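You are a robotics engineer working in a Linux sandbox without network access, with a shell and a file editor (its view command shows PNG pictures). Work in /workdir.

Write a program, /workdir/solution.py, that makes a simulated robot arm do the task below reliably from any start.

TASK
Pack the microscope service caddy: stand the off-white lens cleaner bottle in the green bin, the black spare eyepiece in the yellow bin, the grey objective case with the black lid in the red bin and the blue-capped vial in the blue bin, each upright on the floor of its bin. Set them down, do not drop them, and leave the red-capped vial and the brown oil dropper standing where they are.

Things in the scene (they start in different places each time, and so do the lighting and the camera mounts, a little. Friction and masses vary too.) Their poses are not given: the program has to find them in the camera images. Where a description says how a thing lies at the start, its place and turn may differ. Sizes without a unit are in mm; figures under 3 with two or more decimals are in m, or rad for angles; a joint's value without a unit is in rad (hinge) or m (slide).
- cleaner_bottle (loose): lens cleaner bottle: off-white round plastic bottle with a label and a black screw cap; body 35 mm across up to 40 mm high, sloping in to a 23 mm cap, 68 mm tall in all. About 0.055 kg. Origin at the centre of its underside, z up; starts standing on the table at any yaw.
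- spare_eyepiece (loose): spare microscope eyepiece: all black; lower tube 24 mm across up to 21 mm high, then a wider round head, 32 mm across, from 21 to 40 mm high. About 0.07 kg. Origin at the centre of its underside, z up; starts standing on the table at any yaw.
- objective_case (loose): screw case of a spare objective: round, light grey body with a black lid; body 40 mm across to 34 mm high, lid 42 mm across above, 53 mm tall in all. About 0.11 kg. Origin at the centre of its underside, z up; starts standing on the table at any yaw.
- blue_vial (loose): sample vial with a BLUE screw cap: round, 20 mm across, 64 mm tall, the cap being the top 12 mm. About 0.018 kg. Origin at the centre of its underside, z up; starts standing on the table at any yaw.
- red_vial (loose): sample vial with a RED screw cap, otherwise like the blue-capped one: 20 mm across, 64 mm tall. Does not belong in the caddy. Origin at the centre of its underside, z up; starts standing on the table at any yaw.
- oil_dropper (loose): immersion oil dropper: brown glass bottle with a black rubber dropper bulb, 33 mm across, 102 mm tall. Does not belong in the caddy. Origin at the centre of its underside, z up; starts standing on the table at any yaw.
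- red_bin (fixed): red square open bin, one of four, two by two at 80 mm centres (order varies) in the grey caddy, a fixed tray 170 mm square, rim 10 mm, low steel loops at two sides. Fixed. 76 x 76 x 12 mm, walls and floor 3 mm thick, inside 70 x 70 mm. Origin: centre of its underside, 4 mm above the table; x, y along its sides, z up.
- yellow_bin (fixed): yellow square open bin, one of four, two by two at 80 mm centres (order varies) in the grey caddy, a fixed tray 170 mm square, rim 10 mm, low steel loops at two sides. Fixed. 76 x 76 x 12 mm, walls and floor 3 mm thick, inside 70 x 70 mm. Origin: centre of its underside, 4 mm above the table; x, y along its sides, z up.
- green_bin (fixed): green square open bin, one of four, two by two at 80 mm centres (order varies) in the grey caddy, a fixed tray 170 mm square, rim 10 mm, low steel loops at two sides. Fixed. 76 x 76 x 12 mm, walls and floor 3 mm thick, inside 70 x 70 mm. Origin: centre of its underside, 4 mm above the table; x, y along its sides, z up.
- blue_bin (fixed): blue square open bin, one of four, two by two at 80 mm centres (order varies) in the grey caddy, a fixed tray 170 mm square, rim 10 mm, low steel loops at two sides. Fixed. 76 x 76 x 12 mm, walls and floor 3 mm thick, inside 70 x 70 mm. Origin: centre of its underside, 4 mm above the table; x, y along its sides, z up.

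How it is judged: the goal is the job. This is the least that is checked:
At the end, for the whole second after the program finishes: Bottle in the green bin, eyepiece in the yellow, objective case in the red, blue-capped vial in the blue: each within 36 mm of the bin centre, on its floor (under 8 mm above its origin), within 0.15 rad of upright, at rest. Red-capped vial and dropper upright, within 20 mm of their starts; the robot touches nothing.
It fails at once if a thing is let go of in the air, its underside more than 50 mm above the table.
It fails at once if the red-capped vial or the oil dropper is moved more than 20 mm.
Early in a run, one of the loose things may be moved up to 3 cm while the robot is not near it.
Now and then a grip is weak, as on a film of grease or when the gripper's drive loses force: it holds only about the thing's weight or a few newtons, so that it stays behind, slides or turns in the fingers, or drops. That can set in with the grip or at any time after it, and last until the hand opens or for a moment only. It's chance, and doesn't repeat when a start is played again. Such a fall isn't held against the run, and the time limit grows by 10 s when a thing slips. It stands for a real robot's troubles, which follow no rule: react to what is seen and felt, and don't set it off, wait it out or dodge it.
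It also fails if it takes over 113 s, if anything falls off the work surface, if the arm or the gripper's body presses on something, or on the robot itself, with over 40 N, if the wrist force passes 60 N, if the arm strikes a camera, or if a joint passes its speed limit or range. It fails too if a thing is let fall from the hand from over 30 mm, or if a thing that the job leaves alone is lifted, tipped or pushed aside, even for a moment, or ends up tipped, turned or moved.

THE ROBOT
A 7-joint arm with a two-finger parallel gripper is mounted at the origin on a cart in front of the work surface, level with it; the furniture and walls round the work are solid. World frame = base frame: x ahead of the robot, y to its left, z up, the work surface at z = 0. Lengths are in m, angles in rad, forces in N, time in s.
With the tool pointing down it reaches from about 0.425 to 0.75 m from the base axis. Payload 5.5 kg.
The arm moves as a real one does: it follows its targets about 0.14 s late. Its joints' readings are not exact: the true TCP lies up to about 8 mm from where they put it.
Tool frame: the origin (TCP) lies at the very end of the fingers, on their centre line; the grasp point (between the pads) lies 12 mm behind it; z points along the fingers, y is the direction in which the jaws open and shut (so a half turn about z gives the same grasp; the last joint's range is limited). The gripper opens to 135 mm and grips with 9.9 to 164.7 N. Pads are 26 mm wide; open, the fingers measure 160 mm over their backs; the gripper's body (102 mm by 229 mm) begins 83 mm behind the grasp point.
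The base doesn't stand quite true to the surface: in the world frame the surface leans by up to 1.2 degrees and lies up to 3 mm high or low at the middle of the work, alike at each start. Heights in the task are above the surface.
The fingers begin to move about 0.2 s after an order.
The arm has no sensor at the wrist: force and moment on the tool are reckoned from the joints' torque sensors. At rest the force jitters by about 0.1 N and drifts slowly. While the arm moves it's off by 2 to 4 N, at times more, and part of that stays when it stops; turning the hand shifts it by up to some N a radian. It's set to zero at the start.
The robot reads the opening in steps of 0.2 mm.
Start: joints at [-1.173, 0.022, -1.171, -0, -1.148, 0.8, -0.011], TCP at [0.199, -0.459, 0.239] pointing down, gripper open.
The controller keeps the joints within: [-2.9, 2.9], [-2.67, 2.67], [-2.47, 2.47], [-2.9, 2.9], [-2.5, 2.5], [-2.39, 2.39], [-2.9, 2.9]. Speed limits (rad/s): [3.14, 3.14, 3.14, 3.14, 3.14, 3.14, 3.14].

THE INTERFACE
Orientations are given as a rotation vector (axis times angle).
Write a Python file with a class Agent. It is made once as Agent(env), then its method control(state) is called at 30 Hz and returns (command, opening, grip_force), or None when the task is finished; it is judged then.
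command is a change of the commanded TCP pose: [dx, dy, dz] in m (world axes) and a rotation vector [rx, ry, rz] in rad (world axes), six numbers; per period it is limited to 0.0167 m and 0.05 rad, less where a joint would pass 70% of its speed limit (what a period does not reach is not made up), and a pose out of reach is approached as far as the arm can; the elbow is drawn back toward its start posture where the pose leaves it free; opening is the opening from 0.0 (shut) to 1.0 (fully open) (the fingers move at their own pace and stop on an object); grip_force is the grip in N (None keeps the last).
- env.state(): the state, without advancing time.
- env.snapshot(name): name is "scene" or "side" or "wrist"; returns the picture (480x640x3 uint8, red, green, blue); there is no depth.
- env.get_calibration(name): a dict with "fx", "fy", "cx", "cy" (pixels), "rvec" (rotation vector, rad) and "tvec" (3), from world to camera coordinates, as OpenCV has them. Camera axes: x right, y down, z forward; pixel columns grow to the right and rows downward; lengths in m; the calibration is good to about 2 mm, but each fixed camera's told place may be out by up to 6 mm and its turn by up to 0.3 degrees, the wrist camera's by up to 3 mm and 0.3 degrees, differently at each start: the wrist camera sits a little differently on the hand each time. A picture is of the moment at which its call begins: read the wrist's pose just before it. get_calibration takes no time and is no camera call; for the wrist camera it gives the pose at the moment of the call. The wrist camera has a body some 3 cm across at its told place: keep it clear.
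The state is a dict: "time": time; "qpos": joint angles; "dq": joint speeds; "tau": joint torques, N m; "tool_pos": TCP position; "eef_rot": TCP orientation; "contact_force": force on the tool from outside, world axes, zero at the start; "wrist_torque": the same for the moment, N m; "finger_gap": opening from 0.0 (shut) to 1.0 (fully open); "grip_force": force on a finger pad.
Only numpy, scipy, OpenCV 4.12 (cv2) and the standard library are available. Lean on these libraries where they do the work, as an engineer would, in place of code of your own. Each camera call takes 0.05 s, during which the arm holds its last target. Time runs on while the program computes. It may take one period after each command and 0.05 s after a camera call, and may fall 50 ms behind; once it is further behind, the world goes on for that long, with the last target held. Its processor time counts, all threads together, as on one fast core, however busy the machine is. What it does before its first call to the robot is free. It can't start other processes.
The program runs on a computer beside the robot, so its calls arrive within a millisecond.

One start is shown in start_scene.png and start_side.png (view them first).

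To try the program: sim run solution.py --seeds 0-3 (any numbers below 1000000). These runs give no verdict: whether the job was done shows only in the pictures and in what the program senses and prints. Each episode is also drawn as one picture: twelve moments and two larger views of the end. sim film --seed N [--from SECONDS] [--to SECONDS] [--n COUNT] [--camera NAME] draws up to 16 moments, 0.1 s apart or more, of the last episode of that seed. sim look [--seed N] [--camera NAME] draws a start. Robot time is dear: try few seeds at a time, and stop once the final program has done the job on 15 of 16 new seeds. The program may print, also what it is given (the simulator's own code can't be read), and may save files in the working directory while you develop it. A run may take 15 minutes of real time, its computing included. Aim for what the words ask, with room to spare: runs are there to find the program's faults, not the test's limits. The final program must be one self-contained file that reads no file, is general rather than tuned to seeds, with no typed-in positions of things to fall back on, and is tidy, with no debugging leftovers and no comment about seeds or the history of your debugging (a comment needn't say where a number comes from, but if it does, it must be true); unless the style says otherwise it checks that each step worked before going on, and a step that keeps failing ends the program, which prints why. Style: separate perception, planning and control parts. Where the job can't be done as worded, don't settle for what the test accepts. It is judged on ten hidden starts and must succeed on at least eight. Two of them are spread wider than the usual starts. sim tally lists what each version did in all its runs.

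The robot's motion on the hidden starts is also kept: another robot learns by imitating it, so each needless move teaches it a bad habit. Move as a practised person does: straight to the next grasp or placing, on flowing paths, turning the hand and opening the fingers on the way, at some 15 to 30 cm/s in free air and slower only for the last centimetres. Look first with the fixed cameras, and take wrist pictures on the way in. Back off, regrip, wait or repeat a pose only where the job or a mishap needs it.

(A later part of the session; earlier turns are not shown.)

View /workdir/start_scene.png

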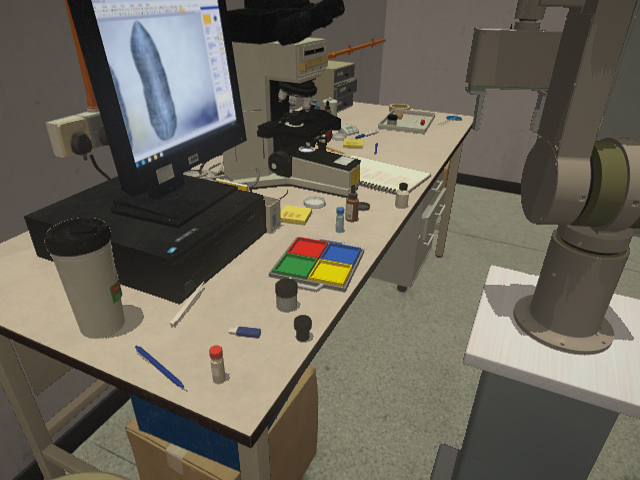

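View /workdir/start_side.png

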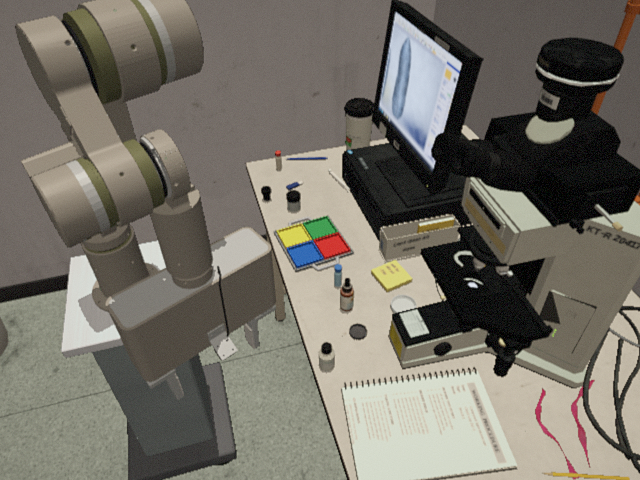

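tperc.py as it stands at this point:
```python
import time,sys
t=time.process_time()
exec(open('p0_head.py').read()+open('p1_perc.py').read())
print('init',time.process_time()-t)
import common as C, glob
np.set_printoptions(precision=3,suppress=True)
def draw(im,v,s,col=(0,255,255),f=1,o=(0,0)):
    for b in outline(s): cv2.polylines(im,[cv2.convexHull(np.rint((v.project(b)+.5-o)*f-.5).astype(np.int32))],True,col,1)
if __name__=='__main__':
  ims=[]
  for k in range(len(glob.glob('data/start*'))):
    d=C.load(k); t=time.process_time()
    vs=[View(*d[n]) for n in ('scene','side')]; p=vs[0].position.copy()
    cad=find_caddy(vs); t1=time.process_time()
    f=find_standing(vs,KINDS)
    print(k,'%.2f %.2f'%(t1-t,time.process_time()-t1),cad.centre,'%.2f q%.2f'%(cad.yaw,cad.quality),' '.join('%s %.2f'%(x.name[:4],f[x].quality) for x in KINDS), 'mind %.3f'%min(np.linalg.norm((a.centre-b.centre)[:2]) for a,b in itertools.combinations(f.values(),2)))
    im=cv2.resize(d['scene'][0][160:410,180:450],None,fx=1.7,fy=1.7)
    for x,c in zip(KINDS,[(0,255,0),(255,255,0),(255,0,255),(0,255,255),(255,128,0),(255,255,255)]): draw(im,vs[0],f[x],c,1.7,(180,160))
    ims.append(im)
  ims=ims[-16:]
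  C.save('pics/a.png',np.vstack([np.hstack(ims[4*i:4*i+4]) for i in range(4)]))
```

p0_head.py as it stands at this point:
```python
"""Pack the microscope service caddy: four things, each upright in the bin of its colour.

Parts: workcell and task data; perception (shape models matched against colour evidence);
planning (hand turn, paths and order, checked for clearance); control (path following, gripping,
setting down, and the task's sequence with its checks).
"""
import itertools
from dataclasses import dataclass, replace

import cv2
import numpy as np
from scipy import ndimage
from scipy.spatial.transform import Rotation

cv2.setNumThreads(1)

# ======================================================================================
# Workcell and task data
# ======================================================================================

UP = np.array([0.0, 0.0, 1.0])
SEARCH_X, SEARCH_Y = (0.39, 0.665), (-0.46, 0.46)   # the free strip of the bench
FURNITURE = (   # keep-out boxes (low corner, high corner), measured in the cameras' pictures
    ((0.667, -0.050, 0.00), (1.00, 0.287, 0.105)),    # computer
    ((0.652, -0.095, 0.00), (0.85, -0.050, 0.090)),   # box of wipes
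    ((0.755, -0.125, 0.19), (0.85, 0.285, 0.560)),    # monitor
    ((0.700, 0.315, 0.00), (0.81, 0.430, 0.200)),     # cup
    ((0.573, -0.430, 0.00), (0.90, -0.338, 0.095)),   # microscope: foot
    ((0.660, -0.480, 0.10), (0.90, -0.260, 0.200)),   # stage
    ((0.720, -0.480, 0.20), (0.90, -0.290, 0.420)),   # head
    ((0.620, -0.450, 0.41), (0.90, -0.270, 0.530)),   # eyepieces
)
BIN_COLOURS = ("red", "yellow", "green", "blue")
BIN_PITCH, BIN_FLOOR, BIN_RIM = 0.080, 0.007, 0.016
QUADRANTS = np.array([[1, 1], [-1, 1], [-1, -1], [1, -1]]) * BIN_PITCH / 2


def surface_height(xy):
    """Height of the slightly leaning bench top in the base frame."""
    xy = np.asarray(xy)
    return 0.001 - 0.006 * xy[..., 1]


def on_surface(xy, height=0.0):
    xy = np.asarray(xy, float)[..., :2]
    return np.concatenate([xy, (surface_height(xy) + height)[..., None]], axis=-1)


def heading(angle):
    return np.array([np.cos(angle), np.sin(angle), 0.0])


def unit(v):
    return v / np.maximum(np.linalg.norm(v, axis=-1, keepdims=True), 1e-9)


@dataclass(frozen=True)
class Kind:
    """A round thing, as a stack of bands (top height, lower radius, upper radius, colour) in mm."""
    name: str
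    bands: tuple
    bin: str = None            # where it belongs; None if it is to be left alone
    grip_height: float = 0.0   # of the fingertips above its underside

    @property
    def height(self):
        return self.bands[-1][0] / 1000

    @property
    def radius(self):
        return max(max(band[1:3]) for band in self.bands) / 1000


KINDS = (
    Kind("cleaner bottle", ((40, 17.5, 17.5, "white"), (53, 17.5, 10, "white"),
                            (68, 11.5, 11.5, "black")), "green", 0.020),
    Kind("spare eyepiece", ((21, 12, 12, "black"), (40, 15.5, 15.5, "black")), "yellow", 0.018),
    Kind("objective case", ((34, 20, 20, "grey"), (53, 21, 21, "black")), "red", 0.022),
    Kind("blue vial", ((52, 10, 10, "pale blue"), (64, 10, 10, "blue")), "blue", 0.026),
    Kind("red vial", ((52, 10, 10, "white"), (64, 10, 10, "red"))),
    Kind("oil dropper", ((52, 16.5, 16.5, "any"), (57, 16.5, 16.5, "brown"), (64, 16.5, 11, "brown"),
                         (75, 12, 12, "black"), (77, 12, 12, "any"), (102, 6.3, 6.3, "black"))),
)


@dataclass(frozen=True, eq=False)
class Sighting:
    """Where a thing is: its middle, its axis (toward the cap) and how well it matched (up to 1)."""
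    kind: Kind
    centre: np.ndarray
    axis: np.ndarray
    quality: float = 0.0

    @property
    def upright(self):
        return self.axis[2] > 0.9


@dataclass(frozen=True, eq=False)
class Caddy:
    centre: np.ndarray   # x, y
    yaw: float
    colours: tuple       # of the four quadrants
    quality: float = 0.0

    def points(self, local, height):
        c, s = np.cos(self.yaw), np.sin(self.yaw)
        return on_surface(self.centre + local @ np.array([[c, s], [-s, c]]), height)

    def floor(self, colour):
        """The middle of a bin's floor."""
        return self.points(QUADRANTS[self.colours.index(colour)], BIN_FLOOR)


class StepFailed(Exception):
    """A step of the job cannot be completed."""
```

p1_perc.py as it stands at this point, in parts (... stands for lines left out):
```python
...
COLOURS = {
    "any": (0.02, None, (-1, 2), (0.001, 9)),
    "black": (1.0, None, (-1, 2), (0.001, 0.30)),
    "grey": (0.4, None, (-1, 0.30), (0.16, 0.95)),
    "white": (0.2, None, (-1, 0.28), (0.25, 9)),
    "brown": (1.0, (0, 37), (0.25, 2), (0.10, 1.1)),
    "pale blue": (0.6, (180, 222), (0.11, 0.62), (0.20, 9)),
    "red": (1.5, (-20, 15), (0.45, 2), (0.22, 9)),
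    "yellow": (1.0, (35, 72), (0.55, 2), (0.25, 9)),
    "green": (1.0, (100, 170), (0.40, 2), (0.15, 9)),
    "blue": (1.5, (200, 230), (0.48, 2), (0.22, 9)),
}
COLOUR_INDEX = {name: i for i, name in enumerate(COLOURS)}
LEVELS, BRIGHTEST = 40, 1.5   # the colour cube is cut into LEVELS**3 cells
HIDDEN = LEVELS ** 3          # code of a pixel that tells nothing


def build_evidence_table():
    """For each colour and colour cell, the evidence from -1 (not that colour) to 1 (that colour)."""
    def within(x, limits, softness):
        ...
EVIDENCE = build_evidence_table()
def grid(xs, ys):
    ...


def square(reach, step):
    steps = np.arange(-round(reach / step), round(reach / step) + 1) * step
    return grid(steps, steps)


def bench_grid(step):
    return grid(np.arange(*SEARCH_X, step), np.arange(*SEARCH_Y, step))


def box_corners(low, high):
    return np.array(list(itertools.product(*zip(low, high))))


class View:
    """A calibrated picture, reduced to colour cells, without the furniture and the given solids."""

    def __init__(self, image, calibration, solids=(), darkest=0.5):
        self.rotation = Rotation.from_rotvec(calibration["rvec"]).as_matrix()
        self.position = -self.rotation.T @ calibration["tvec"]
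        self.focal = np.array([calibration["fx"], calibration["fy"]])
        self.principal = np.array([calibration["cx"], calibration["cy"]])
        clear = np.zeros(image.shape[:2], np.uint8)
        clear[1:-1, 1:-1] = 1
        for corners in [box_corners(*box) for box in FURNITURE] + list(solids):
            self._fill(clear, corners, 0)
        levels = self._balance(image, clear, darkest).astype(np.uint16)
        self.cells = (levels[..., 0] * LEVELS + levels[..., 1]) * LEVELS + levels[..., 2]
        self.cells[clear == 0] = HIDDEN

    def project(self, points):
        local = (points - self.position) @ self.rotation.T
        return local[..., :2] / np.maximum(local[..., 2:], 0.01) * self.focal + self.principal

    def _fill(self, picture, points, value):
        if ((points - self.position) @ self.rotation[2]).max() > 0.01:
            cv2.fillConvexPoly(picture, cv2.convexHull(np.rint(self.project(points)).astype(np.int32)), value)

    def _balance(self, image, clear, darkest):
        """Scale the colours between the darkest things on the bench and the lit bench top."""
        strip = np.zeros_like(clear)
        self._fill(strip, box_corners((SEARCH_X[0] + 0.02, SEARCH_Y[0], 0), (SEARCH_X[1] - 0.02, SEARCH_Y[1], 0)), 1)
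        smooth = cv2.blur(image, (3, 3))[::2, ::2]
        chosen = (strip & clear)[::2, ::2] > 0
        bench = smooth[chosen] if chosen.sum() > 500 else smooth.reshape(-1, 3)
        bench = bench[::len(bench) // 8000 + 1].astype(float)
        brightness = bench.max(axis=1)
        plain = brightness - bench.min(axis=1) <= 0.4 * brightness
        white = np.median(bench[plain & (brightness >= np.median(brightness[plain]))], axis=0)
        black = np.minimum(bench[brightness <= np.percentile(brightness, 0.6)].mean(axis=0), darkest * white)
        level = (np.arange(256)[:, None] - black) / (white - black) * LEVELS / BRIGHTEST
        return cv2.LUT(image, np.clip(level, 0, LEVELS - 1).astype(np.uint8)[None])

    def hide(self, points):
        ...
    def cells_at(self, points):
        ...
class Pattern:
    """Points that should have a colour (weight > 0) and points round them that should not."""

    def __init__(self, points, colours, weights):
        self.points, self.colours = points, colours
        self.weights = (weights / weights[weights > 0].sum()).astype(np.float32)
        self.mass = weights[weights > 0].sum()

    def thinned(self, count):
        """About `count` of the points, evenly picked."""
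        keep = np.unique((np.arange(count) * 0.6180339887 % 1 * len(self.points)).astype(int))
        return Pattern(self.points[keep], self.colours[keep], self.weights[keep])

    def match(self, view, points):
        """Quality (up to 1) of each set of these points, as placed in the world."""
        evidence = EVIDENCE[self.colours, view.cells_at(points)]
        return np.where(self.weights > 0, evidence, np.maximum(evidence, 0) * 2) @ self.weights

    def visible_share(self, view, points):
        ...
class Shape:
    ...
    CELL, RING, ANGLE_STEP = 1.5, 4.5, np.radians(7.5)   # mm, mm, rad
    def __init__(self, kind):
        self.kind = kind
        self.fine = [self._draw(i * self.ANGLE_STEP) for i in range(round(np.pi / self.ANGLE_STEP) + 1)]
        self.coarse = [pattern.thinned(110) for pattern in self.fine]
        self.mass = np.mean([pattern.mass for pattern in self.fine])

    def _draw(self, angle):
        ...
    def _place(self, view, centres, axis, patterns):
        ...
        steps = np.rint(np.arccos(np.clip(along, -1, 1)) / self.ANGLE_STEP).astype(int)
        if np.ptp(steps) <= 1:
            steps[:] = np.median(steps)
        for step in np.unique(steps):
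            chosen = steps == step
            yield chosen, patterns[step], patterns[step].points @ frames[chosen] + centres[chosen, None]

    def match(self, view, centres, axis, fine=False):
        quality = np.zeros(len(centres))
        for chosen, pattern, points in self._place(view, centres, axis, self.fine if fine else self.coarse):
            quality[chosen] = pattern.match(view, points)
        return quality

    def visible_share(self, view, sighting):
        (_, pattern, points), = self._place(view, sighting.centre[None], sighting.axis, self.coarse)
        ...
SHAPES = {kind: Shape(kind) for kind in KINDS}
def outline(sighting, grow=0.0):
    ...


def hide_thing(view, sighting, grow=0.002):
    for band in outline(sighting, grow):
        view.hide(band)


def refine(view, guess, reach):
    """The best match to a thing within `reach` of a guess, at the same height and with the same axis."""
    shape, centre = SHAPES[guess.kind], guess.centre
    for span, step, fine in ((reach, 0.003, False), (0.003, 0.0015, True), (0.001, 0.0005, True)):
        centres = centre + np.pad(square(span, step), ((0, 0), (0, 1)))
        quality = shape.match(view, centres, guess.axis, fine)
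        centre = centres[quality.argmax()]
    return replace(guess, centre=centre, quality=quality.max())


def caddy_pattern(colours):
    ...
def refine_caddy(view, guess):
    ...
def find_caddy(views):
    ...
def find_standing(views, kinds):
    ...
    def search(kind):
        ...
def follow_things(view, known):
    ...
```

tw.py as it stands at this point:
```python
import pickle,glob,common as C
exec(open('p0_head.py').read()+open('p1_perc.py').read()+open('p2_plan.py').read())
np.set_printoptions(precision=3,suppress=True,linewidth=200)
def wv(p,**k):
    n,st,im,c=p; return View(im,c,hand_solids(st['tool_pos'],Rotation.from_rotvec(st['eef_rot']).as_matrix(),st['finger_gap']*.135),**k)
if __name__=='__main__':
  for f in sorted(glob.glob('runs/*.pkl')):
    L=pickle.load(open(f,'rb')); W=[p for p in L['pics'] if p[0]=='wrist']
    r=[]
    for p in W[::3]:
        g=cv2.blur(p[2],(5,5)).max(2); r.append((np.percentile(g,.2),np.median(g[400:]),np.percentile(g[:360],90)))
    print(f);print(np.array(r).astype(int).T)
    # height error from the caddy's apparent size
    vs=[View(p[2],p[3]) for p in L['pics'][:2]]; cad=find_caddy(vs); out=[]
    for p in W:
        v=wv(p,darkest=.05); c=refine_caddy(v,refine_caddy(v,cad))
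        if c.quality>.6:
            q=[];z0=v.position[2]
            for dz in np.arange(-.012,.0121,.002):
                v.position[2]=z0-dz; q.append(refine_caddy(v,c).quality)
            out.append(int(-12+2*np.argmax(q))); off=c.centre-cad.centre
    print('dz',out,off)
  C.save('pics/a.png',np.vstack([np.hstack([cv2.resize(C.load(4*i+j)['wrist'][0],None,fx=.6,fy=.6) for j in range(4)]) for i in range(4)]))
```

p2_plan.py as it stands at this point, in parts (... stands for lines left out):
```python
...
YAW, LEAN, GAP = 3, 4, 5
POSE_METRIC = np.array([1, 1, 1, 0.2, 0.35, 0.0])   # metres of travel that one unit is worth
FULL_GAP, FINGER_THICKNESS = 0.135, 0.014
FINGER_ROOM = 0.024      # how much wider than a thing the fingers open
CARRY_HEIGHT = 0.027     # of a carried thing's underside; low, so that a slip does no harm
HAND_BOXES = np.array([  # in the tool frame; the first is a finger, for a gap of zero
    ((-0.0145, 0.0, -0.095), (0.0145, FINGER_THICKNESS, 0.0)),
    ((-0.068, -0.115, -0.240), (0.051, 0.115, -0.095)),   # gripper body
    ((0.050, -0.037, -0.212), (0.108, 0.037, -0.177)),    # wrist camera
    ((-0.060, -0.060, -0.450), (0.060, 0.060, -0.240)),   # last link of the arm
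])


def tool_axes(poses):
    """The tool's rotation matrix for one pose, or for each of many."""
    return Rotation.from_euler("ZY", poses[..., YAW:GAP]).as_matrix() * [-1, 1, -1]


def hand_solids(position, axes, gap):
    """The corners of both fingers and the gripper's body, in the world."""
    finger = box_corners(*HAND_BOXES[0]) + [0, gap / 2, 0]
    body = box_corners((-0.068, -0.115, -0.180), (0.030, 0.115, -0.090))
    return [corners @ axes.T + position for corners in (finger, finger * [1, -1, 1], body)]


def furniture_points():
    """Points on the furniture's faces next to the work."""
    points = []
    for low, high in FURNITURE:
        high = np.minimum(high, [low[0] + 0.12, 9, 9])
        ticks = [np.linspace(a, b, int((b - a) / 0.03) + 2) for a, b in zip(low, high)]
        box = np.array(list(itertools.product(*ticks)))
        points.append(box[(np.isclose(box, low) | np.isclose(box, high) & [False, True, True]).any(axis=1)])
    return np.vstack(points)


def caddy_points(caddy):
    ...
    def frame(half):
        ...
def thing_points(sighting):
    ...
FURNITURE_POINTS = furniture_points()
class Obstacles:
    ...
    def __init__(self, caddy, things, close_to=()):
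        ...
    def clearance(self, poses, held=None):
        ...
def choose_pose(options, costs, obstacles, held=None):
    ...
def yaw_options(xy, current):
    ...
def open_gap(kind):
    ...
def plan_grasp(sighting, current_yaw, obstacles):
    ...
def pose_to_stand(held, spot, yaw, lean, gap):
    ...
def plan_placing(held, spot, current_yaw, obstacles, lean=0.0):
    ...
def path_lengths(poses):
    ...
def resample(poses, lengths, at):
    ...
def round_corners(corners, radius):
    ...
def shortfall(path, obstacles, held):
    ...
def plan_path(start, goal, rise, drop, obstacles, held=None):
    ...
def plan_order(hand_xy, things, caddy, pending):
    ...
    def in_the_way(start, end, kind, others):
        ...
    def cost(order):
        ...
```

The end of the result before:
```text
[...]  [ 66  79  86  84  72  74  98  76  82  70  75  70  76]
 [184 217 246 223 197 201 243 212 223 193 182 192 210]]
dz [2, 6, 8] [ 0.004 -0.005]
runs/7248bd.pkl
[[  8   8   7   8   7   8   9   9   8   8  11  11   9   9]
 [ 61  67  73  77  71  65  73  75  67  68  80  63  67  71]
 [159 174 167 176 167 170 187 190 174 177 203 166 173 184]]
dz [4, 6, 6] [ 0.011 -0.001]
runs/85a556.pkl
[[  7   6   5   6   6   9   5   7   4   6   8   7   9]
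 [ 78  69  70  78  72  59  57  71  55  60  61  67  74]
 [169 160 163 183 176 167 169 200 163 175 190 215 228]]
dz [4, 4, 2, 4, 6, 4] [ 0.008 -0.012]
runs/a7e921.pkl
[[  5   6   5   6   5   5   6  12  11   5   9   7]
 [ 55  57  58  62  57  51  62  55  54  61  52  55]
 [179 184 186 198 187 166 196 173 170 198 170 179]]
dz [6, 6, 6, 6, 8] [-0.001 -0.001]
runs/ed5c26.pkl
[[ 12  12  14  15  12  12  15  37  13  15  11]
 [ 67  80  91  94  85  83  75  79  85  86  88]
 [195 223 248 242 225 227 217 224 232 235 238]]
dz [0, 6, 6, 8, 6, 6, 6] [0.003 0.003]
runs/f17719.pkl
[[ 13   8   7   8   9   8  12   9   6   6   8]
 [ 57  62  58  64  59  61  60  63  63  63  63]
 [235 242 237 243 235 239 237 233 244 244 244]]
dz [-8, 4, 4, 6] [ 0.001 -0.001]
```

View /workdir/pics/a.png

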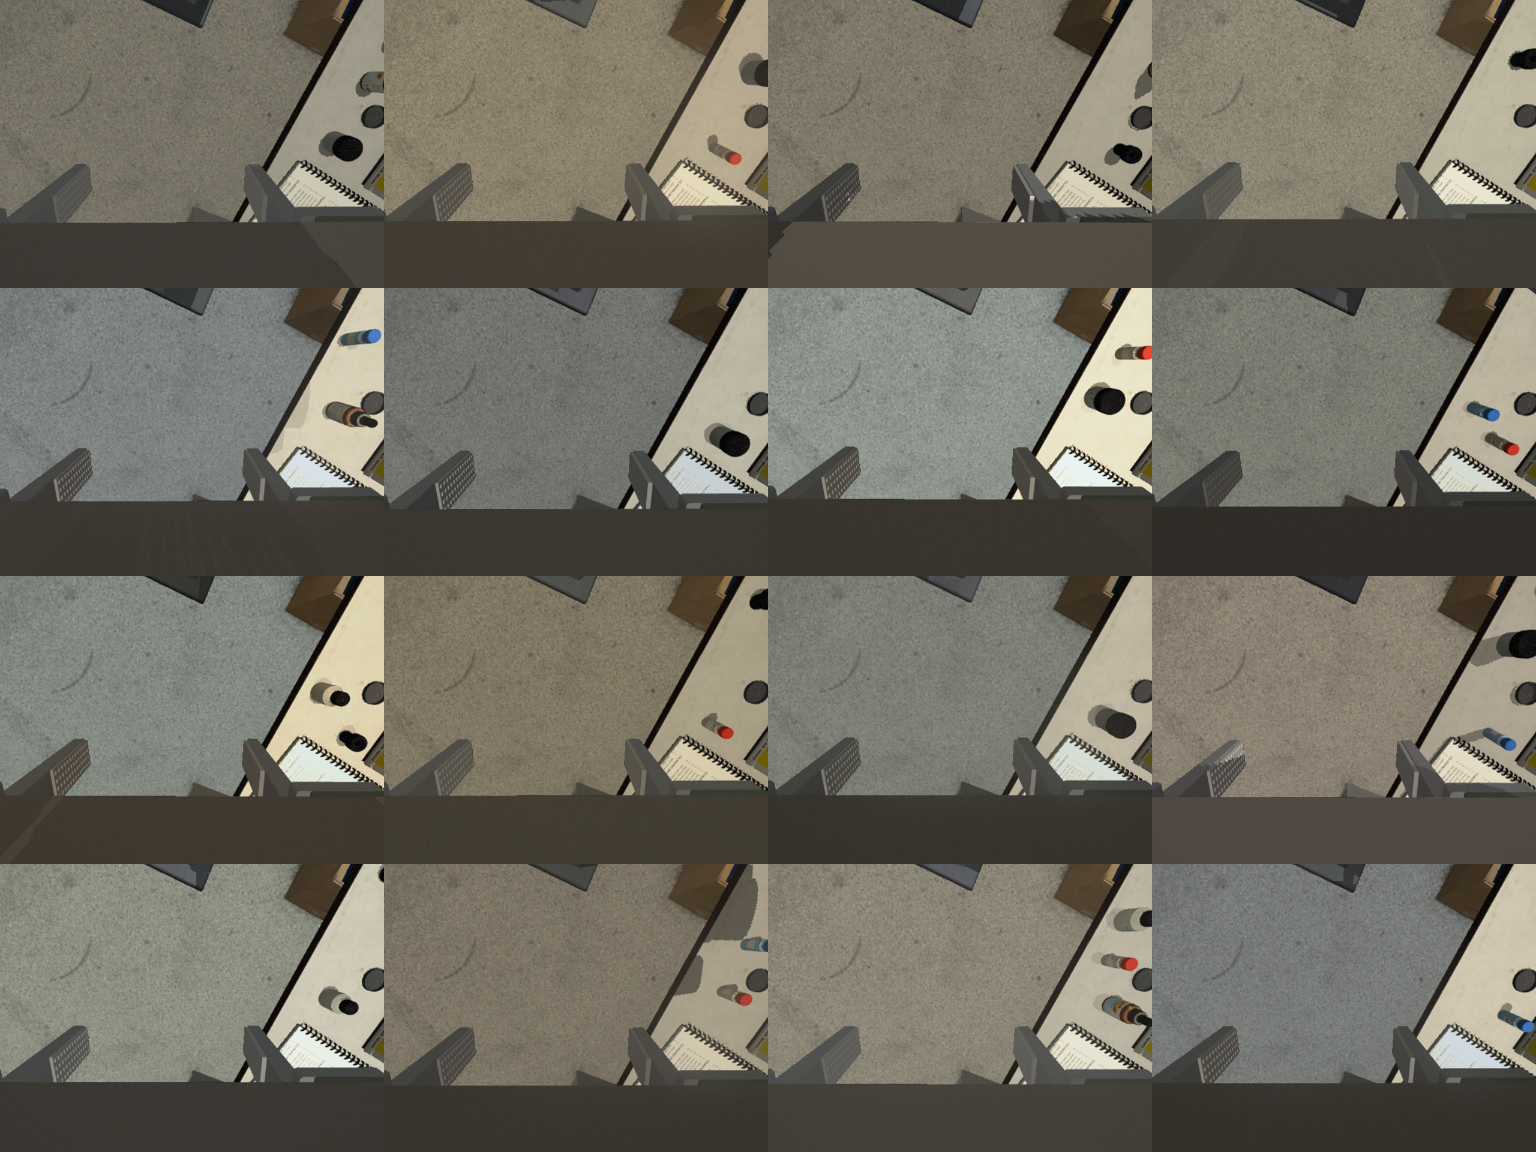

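```bash
cd /workdir; python3 - <<'E'
s=open('p0_head.py').read()
s=s.replace('''"""Height of the slightly leaning bench top in the base frame."""''','''"""Height of the slightly leaning bench top in the base frame, measured by touch and by camera."""''').replace("0.001 - 0.006","0.004 - 0.006")
s=s.replace('''        return self.axis[2] > 0.9
''','''        return self.axis[2] > 0.7

    @property
    def half_height(self):
        """How far the thing reaches below and above its middle."""
        steepness = min(abs(self.axis[2]), 1.0)
        return self.kind.height / 2 * steepness + self.kind.radius * np.sqrt(1 - steepness ** 2)
''')
s=s.replace('''BIN_FLOOR)

''','''BIN_FLOOR)

    def covers(self, xy):
        """Whether places lie within the four bins."""
        offset = np.asarray(xy)[..., :2] - self.centre
        along, across = offset @ heading(self.yaw)[:2], offset @ heading(self.yaw + np.pi / 2)[:2]
        return np.maximum(np.abs(along), np.abs(across)) < BIN_PITCH

    def ground(self, xy):
        """The points on which things rest at some places: on the bench or on a bin's floor."""
        return on_surface(xy, BIN_FLOOR * self.covers(xy))

''',1)
open('p0_head.py','w').write(s)

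s=open('p1_perc.py').read()
s=s.replace('''    "brown":''','''    "bench": (0.0, None, (-1, 0.22), (0.42, 9)),
    "brown":''')
i=s.index('def refine(view')
s=s[:i]+'''def turned(axis, rotation_vector):
    return Rotation.from_rotvec(rotation_vector).apply(axis)


def refine(view, guess, reach):
    """The best match to a thing within `reach` of a guess, at the same height; a lying one may turn."""
    shape, best = SHAPES[guess.kind], guess
    for span, step, turn, fine in ((reach, 0.003, 0.15, False), (0.003, 0.0015, 0.07, True), (0.001, 0.0005, 0.03, True)):
        centres = best.centre + np.pad(square(span, step), ((0, 0), (0, 1)))
        axes = [best.axis] if guess.upright else [turned(best.axis, UP * turn * i) for i in (0, -1, 1)]
        quality = np.array([shape.match(view, centres, axis, fine) for axis in axes])
        i, j = np.unravel_index(quality.argmax(), quality.shape)
        best = Sighting(guess.kind, centres[j], axes[i], quality.max())
    return best


def refine_held(view, guess, pinch, jaw_axis):
    """Fit a held thing, which can slide along its axis and swing about the pinch between the pads.

    Returns the fit, and the slide and swing from the guess. No change is preferred in case of doubt.
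    """
    shape, slide, swing = SHAPES[guess.kind], 0.0, 0.0
    for slides, swings, fine in ((np.arange(-0.012, 0.037, 0.003), np.arange(-6, 7) * 0.14, False),
                                 (np.arange(-3, 4) * 0.001, np.arange(-1, 2) * 0.06, True)):
        slides, fits = slide + slides, []
        for angle in swing + swings:
            axis = turned(guess.axis, jaw_axis * angle)
            centres = pinch + turned(guess.centre - pinch, jaw_axis * angle) - slides[:, None] * axis
            quality = shape.match(view, centres, axis, fine)
            scores = quality - 0.25 * abs(angle) - 2 * np.abs(slides)
            i = scores.argmax()
            fits.append((scores[i], Sighting(guess.kind, centres[i], axis, quality[i]), slides[i], angle))
        _, fit, slide, swing = max(fits, key=lambda candidate: candidate[0])
    return fit, slide, swing


def follow_things(view, known):
    """Find known things again in a wrist picture; one that is not where it was is sought further off.

    Returns those that were seen, and the kinds whose place is in plain view and empty.
    """
    seen, missing = {}, []
    near = sorted((np.linalg.norm((s.centre - view.position)[:2]), s.kind.name, s) for s in known)
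    for reach in (0.006, 0.048):
        for distance, _, sighting in near:
            kind = sighting.kind
            share = SHAPES[kind].visible_share(view, sighting)
            if kind in seen or distance > 0.28 or share < 0.4:
                continue
            fit = refine(view, sighting, reach)
            if fit.quality > 0.48:
                seen[kind] = fit
                hide_thing(view, fit)
            elif reach > 0.01 and fit.quality < 0.3 and share > 0.8 and distance < 0.18:
                missing.append(kind)
    return seen, missing


def caddy_pattern(colours):
    """Points of the caddy in its own frame: inside each bin, and just outside it."""
    local = square(0.044, 0.004)
    inside = np.abs(local).max(axis=1) < 0.038
    local = local + (np.arange(len(local))[:, None] * [0.7549, 0.5698] % 1 - 0.5) * 0.004   # against aliasing
    return Pattern(np.vstack([local + quadrant for quadrant in QUADRANTS]),
                   np.repeat([COLOUR_INDEX[colour] for colour in colours], len(local)),
                   np.tile(np.where(inside, 1.0, -0.5), 4)).thinned(1000)


def refine_caddy(view, guess):
    """Fit the caddy's place and turn to a picture by a shrinking pattern search."""
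    pattern = caddy_pattern(guess.colours)
    moves = np.vstack([np.zeros(3), np.eye(3), -np.eye(3)]) * [1, 1, 10]
    pose, step = np.r_[guess.centre, guess.yaw], 0.004
    for _ in range(25):
        poses = pose + step * moves
        points = np.array([Caddy(p[:2], p[2], guess.colours).points(pattern.points, BIN_RIM) for p in poses])
        quality = pattern.match(view, points)
        pose = poses[quality.argmax()]
        if quality.argmax() == 0:
            step /= 2
            if step < 0.0005:
                break
    return Caddy(pose[:2], pose[2], guess.colours, quality.max())


def find_caddy(views):
    """Search the bench for the four bins, in any order."""
    plan = on_surface(BENCH, BIN_RIM)
    rows = [COLOUR_INDEX[colour] for colour in BIN_COLOURS]
    evidence = np.mean([EVIDENCE[rows][:, view.cells_at(plan)] for view in views], axis=0)
    width = round(0.068 / BENCH_STEP)
    cover = ndimage.uniform_filter(evidence.reshape(4, *BENCH_SIZE), (1, width, width), mode="constant", cval=-1)
    centres = BENCH[cover[BIN_COLOURS.index("green")].argmax()] + square(0.064, BENCH_STEP)
    best = Caddy(None, 0.0, (), -np.inf)
    for yaw in np.radians(np.arange(-45, 45, 5)):
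        spots = centres[:, None] + Caddy(np.zeros(2), yaw, ()).points(QUADRANTS, 0)[:, :2]
        cells = np.moveaxis((spots - BENCH[0]) / BENCH_STEP, -1, 0)
        fit = np.array([ndimage.map_coordinates(plane, cells, order=1, cval=-1) for plane in cover])
        for order in itertools.permutations(range(4)):
            quality = fit[order, :, range(4)].mean(axis=0)
            if quality.max() > best.quality:
                best = Caddy(centres[quality.argmax()], yaw, tuple(BIN_COLOURS[i] for i in order), quality.max())
    fits = [refine_caddy(view, best) for view in views]
    return Caddy(np.mean([fit.centre for fit in fits], axis=0), np.mean([fit.yaw for fit in fits]),
                 best.colours, np.mean([fit.quality for fit in fits]))


def align(view, caddy):
    """Take out most of a fixed camera's calibration error: shift it to agree on the caddy's place."""
    fit = refine_caddy(view, caddy)
    if fit.quality > 0.3:
        view.position[:2] += caddy.centre - fit.centre


def search(views, kind, ground, axes, prior=0.0):
    """The best match to a thing resting on any of the bench's `ground` points with any of the axes.

    Returns the sighting, and the fit in each view.
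    """
    best_score, best = -np.inf, None
    for axis in axes:
        centres = ground + UP * Sighting(kind, None, axis).half_height
        caps = centres + axis * (kind.height / 2 - 0.006)
        score = prior
        for view in views:
            cap = EVIDENCE[COLOUR_INDEX[kind.bands[-1][3]], view.cells_at(caps)]
            quality = np.where(cap < 0, -0.3, 0.0)
            if (cap > 0).any():
                quality[cap > 0] = np.maximum(SHAPES[kind].match(view, centres[cap > 0], axis), -0.3)
            score = score + ndimage.maximum_filter(quality.reshape(BENCH_SIZE), 3).ravel() + 0.2 * quality
        if score.max() > best_score:
            best_score, best = score.max(), Sighting(kind, centres[score.argmax()], axis)
    fits = [refine(view, best, 0.006) for view in views]
    weights = [max(fit.quality, 0.01) ** 2 for fit in fits]
    return Sighting(kind, np.average([fit.centre for fit in fits], axis=0, weights=weights),
                    unit(np.average([fit.axis for fit in fits], axis=0, weights=weights)),
                    np.mean(sorted(fit.quality for fit in fits)[-2:])), fits


def find_standing(views, kinds):
    """Find things standing on the bench, the plainest first; each is then hidden from the rest."""
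    ground = on_surface(BENCH)
    found, pending = {}, {kind: search(views, kind, ground, [UP]) for kind in kinds}
    while pending:
        kind = max(pending, key=lambda k: pending[k][0].quality * SHAPES[k].mass ** 0.25)
        found[kind], fits = pending.pop(kind)
        for view, fit in zip(views, fits):
            hide_thing(view, fit)
        for other, (sighting, _) in pending.items():
            if np.linalg.norm(sighting.centre - found[kind].centre) < 0.08:
                pending[other] = search(views, other, ground, [UP])
    return found


def find_lost(views, kind, caddy, bare):
    """Find a thing that may stand or lie anywhere, except where the bench has clutter."""
    axes = [UP] + [heading(angle) for angle in np.radians(np.arange(0, 360, 20))]
    return search(views, kind, caddy.ground(BENCH), axes, np.where(bare | caddy.covers(BENCH), 0.0, -0.4))[0]


def find_bare_bench(views):
    """Which points of the bench grid are bare, in views from which the loose things are hidden."""
    return sum(EVIDENCE[COLOUR_INDEX["bench"], view.cells_at(on_surface(BENCH, 0.004))] for view in views) > -0.5


'''
s=s.replace('''def bench_grid(step):
    return grid(np.arange(*SEARCH_X, step), np.arange(*SEARCH_Y, step))
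''','''BENCH_STEP = 0.004
BENCH = grid(np.arange(*SEARCH_X, BENCH_STEP), np.arange(*SEARCH_Y, BENCH_STEP))
BENCH_SIZE = (len(np.unique(BENCH[:, 0])), len(np.unique(BENCH[:, 1])))
''')
open('p1_perc.py','w').write(s)
s=open('tperc.py').read().replace("t1=time.process_time()","[align(v,cad) for v in vs]; t1=time.process_time()").replace("ims=[]","ims=[]; import pickle; gt=pickle.load(open('gt.pkl','rb'))").replace("'mind %.3f'","k<16 and 'err %.3f'%max(np.linalg.norm((gt[k][x.name]-f[x].centre)[:2]) for x in KINDS),'mind %.3f'").replace("    ims.append(im)","    ims.append(im); k<4 and C.save(f'pics/bare{k}.png',np.repeat(255*find_bare_bench(vs).reshape(BENCH_SIZE).astype(np.uint8)[::-1,::-1,None],3,2))")
open('tperc.py','w').write(s)
E
OMP_NUM_THREADS=1 python3 tperc.py
cat > th.py <<'E'
exec(open('tw.py').read().split('if __name__')[0]); import re,sys,time
for dk in (0.06,0.12):
 print('darkest',dk)
 for f in sorted(glob.glob('runs/*.pkl')):
    L=pickle.load(open(f,'rb')); held=None; out=''
    for p in L['pics']:
        st=p[1]; gap=st['finger_gap']*.135
        ks=[k for k in KINDS[:4] if abs(gap-2*k.radius)<.002]
        if p[0]!='wrist' or not ks or st['grip_force']<.1:
            if held: print(f[5:11],out)
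            held=None; continue
        R=Rotation.from_rotvec(st['eef_rot']).as_matrix(); P=st['tool_pos']; t=time.process_time(); v=wv(p,darkest=dk)
        if held is None:
            s=refine(v,Sighting(ks[0],on_surface(P,ks[0].height/2),UP),.009); held=((s.centre-P)@R,UP@R); out='%s q%.2f |'%(ks[0].name[:4],s.quality); continue
        fit,sl,sw=refine_held(v,Sighting(ks[0],P+R@held[0],R@held[1]),P-.012*R[:,2],R[:,1]); out+=' %d,%d,%.2f'%(round(1000*sl),np.degrees(sw),fit.quality); t=time.process_time()-t
 print(t)
E
OMP_NUM_THREADS=1 python3 th.py
```

```text
init 1.7432963080000001
0 0.05 0.12 [0.499 0.04 ] -0.18 q0.85 clea 0.78 spar 0.66 obje 0.74 blue 0.49 red  0.65 oil  0.66 err 0.005 mind 0.070
1 0.05 0.08 [0.52 0.02] 0.17 q0.86 clea 0.53 spar 0.65 obje 0.74 blue 0.51 red  0.69 oil  0.61 err 0.006 mind 0.081
2 0.05 0.11 [0.521 0.062] -0.16 q0.85 clea 0.66 spar 0.65 obje 0.69 blue 0.56 red  0.63 oil  0.64 err 0.005 mind 0.066
3 0.06 0.12 [0.511 0.041] 0.04 q0.89 clea 0.52 spar 0.71 obje 0.84 blue 0.57 red  0.63 oil  0.64 err 0.005 mind 0.055
4 0.04 0.09 [ 0.51  -0.005] -0.15 q0.88 clea 0.75 spar 0.78 obje 0.83 blue 0.53 red  0.64 oil  0.67 err 0.005 mind 0.118
5 0.05 0.11 [0.516 0.106] -0.04 q0.85 clea 0.70 spar 0.67 obje 0.77 blue 0.60 red  0.63 oil  0.33 err 0.004 mind 0.088
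6 0.05 0.11 [0.53  0.017] -0.08 q0.85 clea 0.62 spar 0.62 obje 0.75 blue 0.43 red  0.65 oil  0.34 err 0.005 mind 0.081
7 0.06 0.15 [ 0.489 -0.067] -0.11 q0.87 clea 0.64 spar 0.73 obje 0.86 blue 0.29 red  0.42 oil  0.42 err 0.007 mind 0.061
8 0.05 0.12 [ 0.526 -0.006] 0.12 q0.81 clea 0.80 spar 0.76 obje 0.74 blue 0.38 red  0.73 oil  0.43 err 0.003 mind 0.069
9 0.04 0.11 [0.509 0.038] -0.13 q0.89 clea 0.70 spar 0.35 obje 0.79 blue 0.67 red  0.70 oil  0.46 err 0.003 mind 0.068
10 0.05 0.12 [0.508 0.027] 0.12 q0.89 clea 0.82 spar 0.68 obje 0.79 blue 0.34 red  0.64 oil  0.61 err 0.003 mind 0.055
11 0.05 0.11 [0.531 0.012] -0.18 q0.89 clea 0.78 spar 0.69 obje 0.75 blue 0.59 red  0.79 oil  0.70 err 0.005 mind 0.120
12 0.05 0.14 [ 0.523 -0.002] -0.12 q0.84 clea 0.71 spar 0.23 obje 0.77 blue 0.42 red  0.42 oil  0.61 err 0.007 mind 0.056
13 0.06 0.12 [0.525 0.059] 0.16 q0.88 clea 0.77 spar 0.66 obje 0.80 blue 0.59 red  0.68 oil  0.48 err 0.004 mind 0.077
14 0.05 0.13 [ 0.489 -0.005] -0.08 q0.88 clea 0.73 spar 0.64 obje 0.77 blue 0.47 red  0.62 oil  0.67 err 0.004 mind 0.064
15 0.05 0.12 [0.512 0.081] -0.19 q0.86 clea 0.70 spar 0.64 obje 0.76 blue 0.44 red  0.52 oil  0.62 err 0.004 mind 0.062
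darkest 0.06
0297c9 blue q0.38 | 11,0,0.51 14,0,0.51 14,0,0.49 20,-16,0.47
0297c9 obje q0.63 | 7,-4,0.66 15,0,0.70 22,-8,0.72 22,-8,0.72 6,-8,0.66 6,-8,0.65
0297c9 clea q0.53 | 7,8,0.58 12,11,0.56 0,0,0.51 0,0,0.48 0,0,0.48 0,0,0.48
272533 obje q0.59 | 10,3,0.71 10,3,0.71 10,3,0.71 21,-8,0.68 9,-4,0.69 18,-11,0.71
272533 clea q0.52 | 1,0,0.52 1,0,0.52 0,0,0.51 0,0,0.51 0,0,0.51
272533 spar q0.69 | 3,-3,0.74 3,-3,0.73 3,-3,0.74 2,-3,0.73
7248bd obje q0.65 | 3,3,0.66 4,3,0.69 4,3,0.69 4,3,0.68 4,3,0.68 4,3,0.69 6,-4,0.62 6,-4,0.62
7248bd spar q0.85 | 2,-3,0.87 10,-8,0.86 2,-3,0.87 2,-3,0.87 2,-3,0.86 1,-3,0.83
7248bd blue q0.50 | 0,0,0.53 0,0,0.53 0,0,0.53 0,0,0.53 0,0,0.53
85a556 spar q0.78 | 4,-3,0.84 4,-3,0.84 3,-3,0.82 9,-4,0.81 4,-3,0.80 3,-3,0.82 4,-3,0.83 4,-3,0.83 2,-3,0.81
85a556 blue q0.50 | 14,0,0.69 14,0,0.67 14,0,0.68 14,0,0.68
85a556 clea q0.52 | 9,3,0.45 9,3,0.45 9,3,0.45 9,3,0.45 0,0,0.48
a7e921 obje q0.65 | 4,3,0.69 4,3,0.69 4,3,0.69 4,3,0.69 4,3,0.69 4,3,0.69 3,-4,0.64
a7e921 spar q0.77 | 9,-8,0.82 9,-8,0.82 9,-8,0.82 9,-8,0.83
a7e921 blue q0.49 | 0,0,0.49 0,0,0.49 0,0,0.49 0,0,0.47 0,0,0.49
ed5c26 spar q0.75 | 10,-8,0.79 9,-4,0.80 6,-3,0.81 5,0,0.81 6,-3,0.81
ed5c26 obje q0.64 | 2,3,0.68 3,3,0.68 0,0,0.63
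ed5c26 blue q0.48 | 0,0,0.48 0,0,0.48 0,0,0.48 0,0,0.47
f17719 obje q0.64 | 3,-4,0.64 2,-4,0.64 3,-4,0.64 -2,-4,0.56 2,-4,0.64 2,-8,0.63
f17719 blue q0.39 | 0,0,0.39 0,0,0.39 0,0,0.39
f17719 spar q0.74 | 10,-8,0.79 9,-4,0.79 9,-4,0.79 9,-4,0.81 9,-4,0.80
0.009812517999999937
darkest 0.12
0297c9 blue q0.36 | 9,0,0.49 11,0,0.44 12,0,0.47 22,-19,0.47
0297c9 obje q0.63 | 23,-8,0.72 13,0,0.70 10,0,0.70 23,-8,0.73 6,-8,0.67 6,-8,0.65
0297c9 clea q0.53 | 12,11,0.55 12,11,0.55 0,0,0.49 0,0,0.47 0,0,0.47 0,0,0.47
272533 obje q0.59 | 10,3,0.72 10,3,0.71 10,3,0.71 21,-8,0.69 21,-8,0.69 18,-11,0.72
272533 clea q0.52 | 1,0,0.52 1,0,0.52 0,0,0.51 0,0,0.51 0,0,0.51
272533 spar q0.69 | 9,-4,0.74 9,-4,0.74 9,-4,0.74 3,-3,0.74
7248bd obje q0.65 | 3,3,0.66 4,3,0.69 4,3,0.69 4,3,0.68 4,3,0.68 4,3,0.69 6,-4,0.62 6,-4,0.62
7248bd spar q0.85 | 2,-3,0.87 10,-8,0.86 2,-3,0.87 2,-3,0.87 2,-3,0.86 1,-3,0.84
7248bd blue q0.50 | 0,0,0.50 0,0,0.50 -1,0,0.50 0,0,0.50 0,0,0.50
85a556 spar q0.78 | 4,-3,0.84 4,-3,0.84 3,-3,0.82 9,-4,0.81 4,-3,0.80 3,-3,0.82 4,-3,0.83 4,-3,0.83 2,-3,0.81
85a556 blue q0.48 | 15,0,0.67 14,0,0.67 14,0,0.68 14,0,0.68
85a556 clea q0.52 | 9,3,0.45 9,3,0.45 9,3,0.45 9,3,0.45 0,0,0.48
a7e921 obje q0.65 | 4,3,0.69 4,3,0.69 4,3,0.69 4,3,0.69 4,3,0.69 4,3,0.69 3,-4,0.64
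a7e921 spar q0.77 | 9,-8,0.82 9,-8,0.82 9,-8,0.82 9,-8,0.83
a7e921 blue q0.49 | 0,0,0.49 0,0,0.48 0,0,0.49 0,0,0.47 0,0,0.49
ed5c26 spar q0.75 | 10,-8,0.79 9,-4,0.80 6,-3,0.81 5,0,0.81 6,-3,0.81
ed5c26 obje q0.64 | 2,3,0.68 3,3,0.68 0,0,0.63
ed5c26 blue q0.51 | 0,0,0.50 0,0,0.50 -1,0,0.49 -1,0,0.48
f17719 obje q0.64 | 3,-4,0.64 2,-4,0.64 3,-4,0.64 -2,-4,0.56 2,-4,0.64 2,-8,0.63
f17719 blue q0.39 | 0,0,0.39 0,0,0.39 0,0,0.33
f17719 spar q0.74 | 10,-8,0.79 9,-4,0.79 9,-4,0.79 9,-4,0.81 9,-4,0.80
0.011376859000000294
```

```bash
cd /workdir; python3 - <<'E'
s=open('p1_perc.py').read()
s=s.replace("LEVELS, BRIGHTEST = 40, 1.5","LEVELS, BRIGHTEST = 40, 1.7")
s=s.replace("solids=(), darkest=0.5):","solids=(), close_up=False):").replace("clear, darkest)","clear, close_up)")
s=s.replace('''        black = np.minimum(bench[brightness <= np.percentile(brightness, 0.6)].mean(axis=0), darkest * white)
''','''        if close_up:   # may have nothing black in it, and lies mostly in the hand's shade
            black = white * min(np.percentile((bench / white).min(axis=1), 0.3), 0.15)
            white = 0.72 * white
        else:
            black = np.minimum(bench[brightness <= np.percentile(brightness, 0.6)].mean(axis=0), 0.5 * white)
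''')
s=s.replace('''    def thinned(self, count):
        """About `count` of the points, evenly picked."""
        keep = np.unique((np.arange(count) * 0.6180339887 % 1 * len(self.points)).astype(int))
        return Pattern(self.points[keep], self.colours[keep], self.weights[keep])
''','''    def part(self, keep):
        return Pattern(self.points[keep], self.colours[keep], self.weights[keep])

    def thinned(self, count):
        """About `count` of the points, evenly picked."""
        return self.part(np.unique((np.arange(count) * 0.6180339887 % 1 * len(self.points)).astype(int)))
''')
s=s.replace('''        self.mass = np.mean''','''        self.central = [pattern.part(np.abs(pattern.points[:, 1]) < 0.45 * kind.radius) for pattern in self.fine]
        self.mass = np.mean''')
s=s.replace('''    def match(self, view, centres, axis, fine=False):
        quality = np.zeros(len(centres))
        for chosen, pattern, points in self._place(view, centres, axis, self.fine if fine else self.coarse):''','''    def match(self, view, centres, axis, patterns=None):
        """Quality of the match with the thing's middle at each of the centres."""
        quality = np.zeros(len(centres))
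        for chosen, pattern, points in self._place(view, centres, axis, patterns or self.coarse):''')
s=s.replace('''    for span, step, turn, fine in ((reach, 0.003, 0.15, False), (0.003, 0.0015, 0.07, True), (0.001, 0.0005, 0.03, True)):''','''    for span, step, turn, patterns in ((reach, 0.003, 0.15, shape.coarse), (0.003, 0.0015, 0.07, shape.fine),
                                       (0.001, 0.0005, 0.03, shape.fine)):''').replace("shape.match(view, centres, axis, fine) for","shape.match(view, centres, axis, patterns) for")
i=s.index('def refine_held'); j=s.index('def follow_things')
s=s[:i]+'''def locate_gripped(view, guess, tool_axes):
    """Fit a thing that has just been gripped, by the strip of it that the fingers never hide."""
    shape = SHAPES[guess.kind]
    centre = refine(view, guess, 0.006).centre
    forward = unit(np.cross(tool_axes[:, 1], UP))
    centres = centre + np.arange(-12, 13)[:, None] * 0.0004 * forward
    quality = shape.match(view, centres, guess.axis, shape.central)
    return replace(guess, centre=centres[quality.argmax()], quality=quality.max())


def track_held(view, guess, pinch, jaw_axis):
    """Fit a held thing, which can slide down its axis and swing about the pinch between the pads.

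    Returns the fit, and the slide and swing from the guess; no change is preferred in case of doubt.
    A swing shows only on a thing whose lower end stands out from the bench.
    """
    shape, slides, fits = SHAPES[guess.kind], np.arange(-0.012, 0.037, 0.0015), []
    swings = [0.0] if guess.kind.bands[0][3] in ("white", "grey") else np.arange(-7, 8) * 0.1
    for swing in swings:
        axis = turned(guess.axis, jaw_axis * swing)
        centres = pinch + turned(guess.centre - pinch, jaw_axis * swing) - slides[:, None] * axis
        quality = shape.match(view, centres, axis, shape.central)
        scores = quality - 0.3 * abs(swing) - 3 * np.abs(slides)
        i = scores.argmax()
        fits.append((scores[i], Sighting(guess.kind, centres[i], axis, quality[i]), slides[i], swing))
    return max(fits, key=lambda fit: fit[0])[1:]


'''+s[j:]
open('p1_perc.py','w').write(s)
s=open('th.py').read().replace("(0.06,0.12)","(1,)").replace("darkest=dk","close_up=True").replace("refine_held","track_held").replace("s=refine(v,Sighting(ks[0],on_surface(P,ks[0].height/2),UP),.009)","s=locate_gripped(v,Sighting(ks[0],on_surface(P,ks[0].height/2),UP),R)").replace("            held=None; continue","            held=None; continue").replace(" print(t)"," print(t)").replace("for p in L['pics']:","for p in L['pics']+L['pics'][:1]:").replace("q%.2f |'%(ks[0].name[:4],s.quality)","q%.2f %s|'%(ks[0].name[:4],s.quality,(1000*held[0]).round())")
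open('th.py','w').write(s)
E
OMP_NUM_THREADS=1 python3 th.py
```

```text
darkest 1
0297c9 blue q0.61 [ 0. -1. -8.]| 10,0,0.78 12,0,0.77 13,0,0.77 19,-17,0.72
0297c9 obje q0.71 [ 2. -2. -6.]| -2,0,0.68 -2,0,0.68 -2,0,0.68 -2,0,0.68 -3,0,0.66 -2,0,0.66
0297c9 clea q0.55 [  1.  -1. -16.]| 0,0,0.49 1,0,0.50 1,0,0.50 1,0,0.49 0,0,0.48 1,0,0.49
0297c9 spar q0.88 [ 2. -1. -4.]| 6,-5,0.96 6,-5,0.96 7,-5,0.95 6,-5,0.96 6,-5,0.96 6,-5,0.96
272533 obje q0.70 [ 1. -4. -7.]| 7,0,0.76 7,0,0.77 7,0,0.77 6,0,0.74 6,0,0.75 6,0,0.75
272533 clea q0.56 [  2.  -3. -16.]| 0,0,0.51 0,0,0.51 0,0,0.50 0,0,0.50 0,0,0.51
272533 spar q0.84 [ 1. -4. -4.]| 9,-5,0.94 9,-5,0.94 9,-5,0.94 9,-5,0.94
272533 blue q0.52 [ 1. -6. -8.]| 1,0,0.48 1,0,0.47 1,0,0.48 1,0,0.48 1,0,0.48 1,0,0.48 1,0,0.48
7248bd obje q0.66 [ 2. -1. -7.]| 0,0,0.66 0,0,0.68 0,0,0.67 0,0,0.67 0,0,0.67 0,0,0.66 0,0,0.65 0,0,0.66
7248bd spar q0.95 [ 1. -1.  2.]| 0,0,0.93 10,-5,0.97 0,0,0.94 0,0,0.93 0,0,0.93 6,-5,0.94
7248bd blue q0.72 [ 1. -0. -8.]| 0,0,0.67 0,0,0.67 0,0,0.67 0,0,0.67 0,0,0.67
7248bd clea q0.52 [  1.  -1. -16.]| 0,0,0.48 0,0,0.48 1,0,0.49 1,0,0.49 1,0,0.49 1,0,0.49 0,0,0.48
85a556 spar q0.89 [ 2. -1. -4.]| 6,-5,0.95 6,-5,0.95 6,-5,0.95 9,-5,0.97 4,0,0.91 6,-5,0.95 6,-5,0.95 6,-5,0.96 6,-5,0.95
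85a556 blue q0.73 [ 0. -1. -8.]| 13,0,0.90 13,0,0.90 13,0,0.90 13,0,0.91
85a556 clea q0.52 [  1.  -2. -16.]| 0,0,0.48 0,0,0.48 0,0,0.48 0,0,0.48 0,0,0.47
85a556 obje q0.69 [ 0. -1. -6.]| -2,0,0.67 -2,0,0.66 -2,0,0.66
a7e921 obje q0.69 [ 2. -1. -7.]| 0,0,0.69 0,0,0.69 0,0,0.69 0,0,0.69 0,0,0.69 0,0,0.69 0,0,0.68
a7e921 spar q0.87 [ 2. -1. -4.]| 6,-5,0.96 6,-5,0.96 6,-5,0.96 6,-5,0.95
a7e921 blue q0.69 [ 1. -2. -8.]| 0,0,0.62 0,0,0.62 0,0,0.61 0,0,0.60 0,0,0.61
a7e921 clea q0.54 [  1.  -1. -16.]| 1,0,0.49 0,0,0.49 1,0,0.49 0,0,0.49
ed5c26 spar q0.87 [ 1. -2. -4.]| 7,-5,0.95 10,-5,0.97 10,-5,0.97 10,-5,0.97 10,-5,0.97
ed5c26 obje q0.71 [ 2. -1. -7.]| 0,0,0.71 0,0,0.70 0,0,0.70
ed5c26 blue q0.74 [ 1. -1. -8.]| 0,0,0.68 0,0,0.68 0,0,0.68 0,0,0.68
ed5c26 clea q0.52 [  1.  -2. -16.]| 0,0,0.49 0,0,0.48 0,0,0.46 0,0,0.48 0,0,0.48
f17719 obje q0.69 [ 1. -1. -7.]| 1,0,0.69 0,0,0.69 0,0,0.69 0,0,0.66 1,0,0.69 0,0,0.67
f17719 blue q0.66 [ 0. -1. -8.]| 1,0,0.63 1,0,0.64 1,0,0.63
f17719 spar q0.85 [ 1. -1. -4.]| 7,-5,0.95 9,-5,0.97 9,-5,0.97 9,-5,0.96 9,-5,0.97
f17719 clea q0.67 [  2.  -1. -10.]| 0,0,0.63 0,0,0.64 0,0,0.63
0.005394724999999934
```

```bash
cd /workdir; python3 - <<'E'
s=open('p1_perc.py').read()
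s=s.replace('''    A swing shows only on a thing whose lower end stands out from the bench.''','''    The swing is fitted only for a slender thing: it does not show well on the others, and they
    right themselves when set down.''').replace('''[0.0] if guess.kind.bands[0][3] in ("white", "grey") else np.arange(-7, 8) * 0.1''','''np.arange(-7, 8) * 0.1 if guess.kind.height > 5 * guess.kind.radius else [0.0]''')
open('p1_perc.py','w').write(s)
s=open('p2_plan.py').read()
i=s.index('def hand_solids'); j=s.index('def furniture_points')
s=s[:i]+'''def hand_solids(position, axes, gap):
    """The corners, in the world, of the parts of the hand that block a camera's view."""
    finger = box_corners(*HAND_BOXES[0]) + [0, gap / 2, 0]
    carriage = box_corners((-0.031, 0.0, -0.110), (0.031, 0.060, -0.094)) + [0, gap / 2, 0]
    body = box_corners((-0.068, -0.115, -0.180), (0.031, 0.115, -0.106))
    parts = (finger, finger * [1, -1, 1], carriage, carriage * [1, -1, 1], body)
    return [corners @ axes.T + position for corners in parts]


'''+s[j:]
open('p2_plan.py','w').write(s)
E
cat > te.py <<'E'
exec(open('tw.py').read().split('if __name__')[0])
V=[]
for f in sorted(glob.glob('runs/*.pkl')):
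    L=pickle.load(open(f,'rb'))
    for p in L['pics']:
        st=p[1]
        if p[0]=='wrist' and abs(st['finger_gap']*.135-.0302)<.001 and st['grip_force']>1:
            V.append((wv(p,close_up=True),st['tool_pos'])); V.append((wv(L['pics'][[id(q) for q in L['pics']].index(id(p))-1],close_up=True),st['tool_pos'])); break
for r0,r1,zc,r2 in [(12,15.5,39,15.5),(11.5,15,39,15),(11.5,15,36,13),(11.5,15,34,12),(11.5,15.5,30,13),(11,15,36,13),(12,15,36,13),(11.5,14.5,39,14.5),(11.5,15,36,14)]:
    k=Kind('e',((21,r0,r0,'black'),(zc,r1,r1,'black'),(40,r1,r2,'black'))); SHAPES[k]=Shape(k)
    q=[refine(v,Sighting(k,on_surface(P,.02),UP),.009).quality for v,P in V]; print(r0,r1,zc,r2,np.mean(q[0::2]).round(3),np.mean(q[1::2]).round(3))
E
python3 te.py
```

```text
12 15.5 39 15.5 0.764 0.821
11.5 15 39 15 0.817 0.886
11.5 15 36 13 0.863 0.949
11.5 15 34 12 0.851 0.945
11.5 15.5 30 13 0.857 0.946
11 15 36 13 0.85 0.946
12 15 36 13 0.856 0.943
11.5 14.5 39 14.5 0.862 0.923
11.5 15 36 14 0.847 0.931
```

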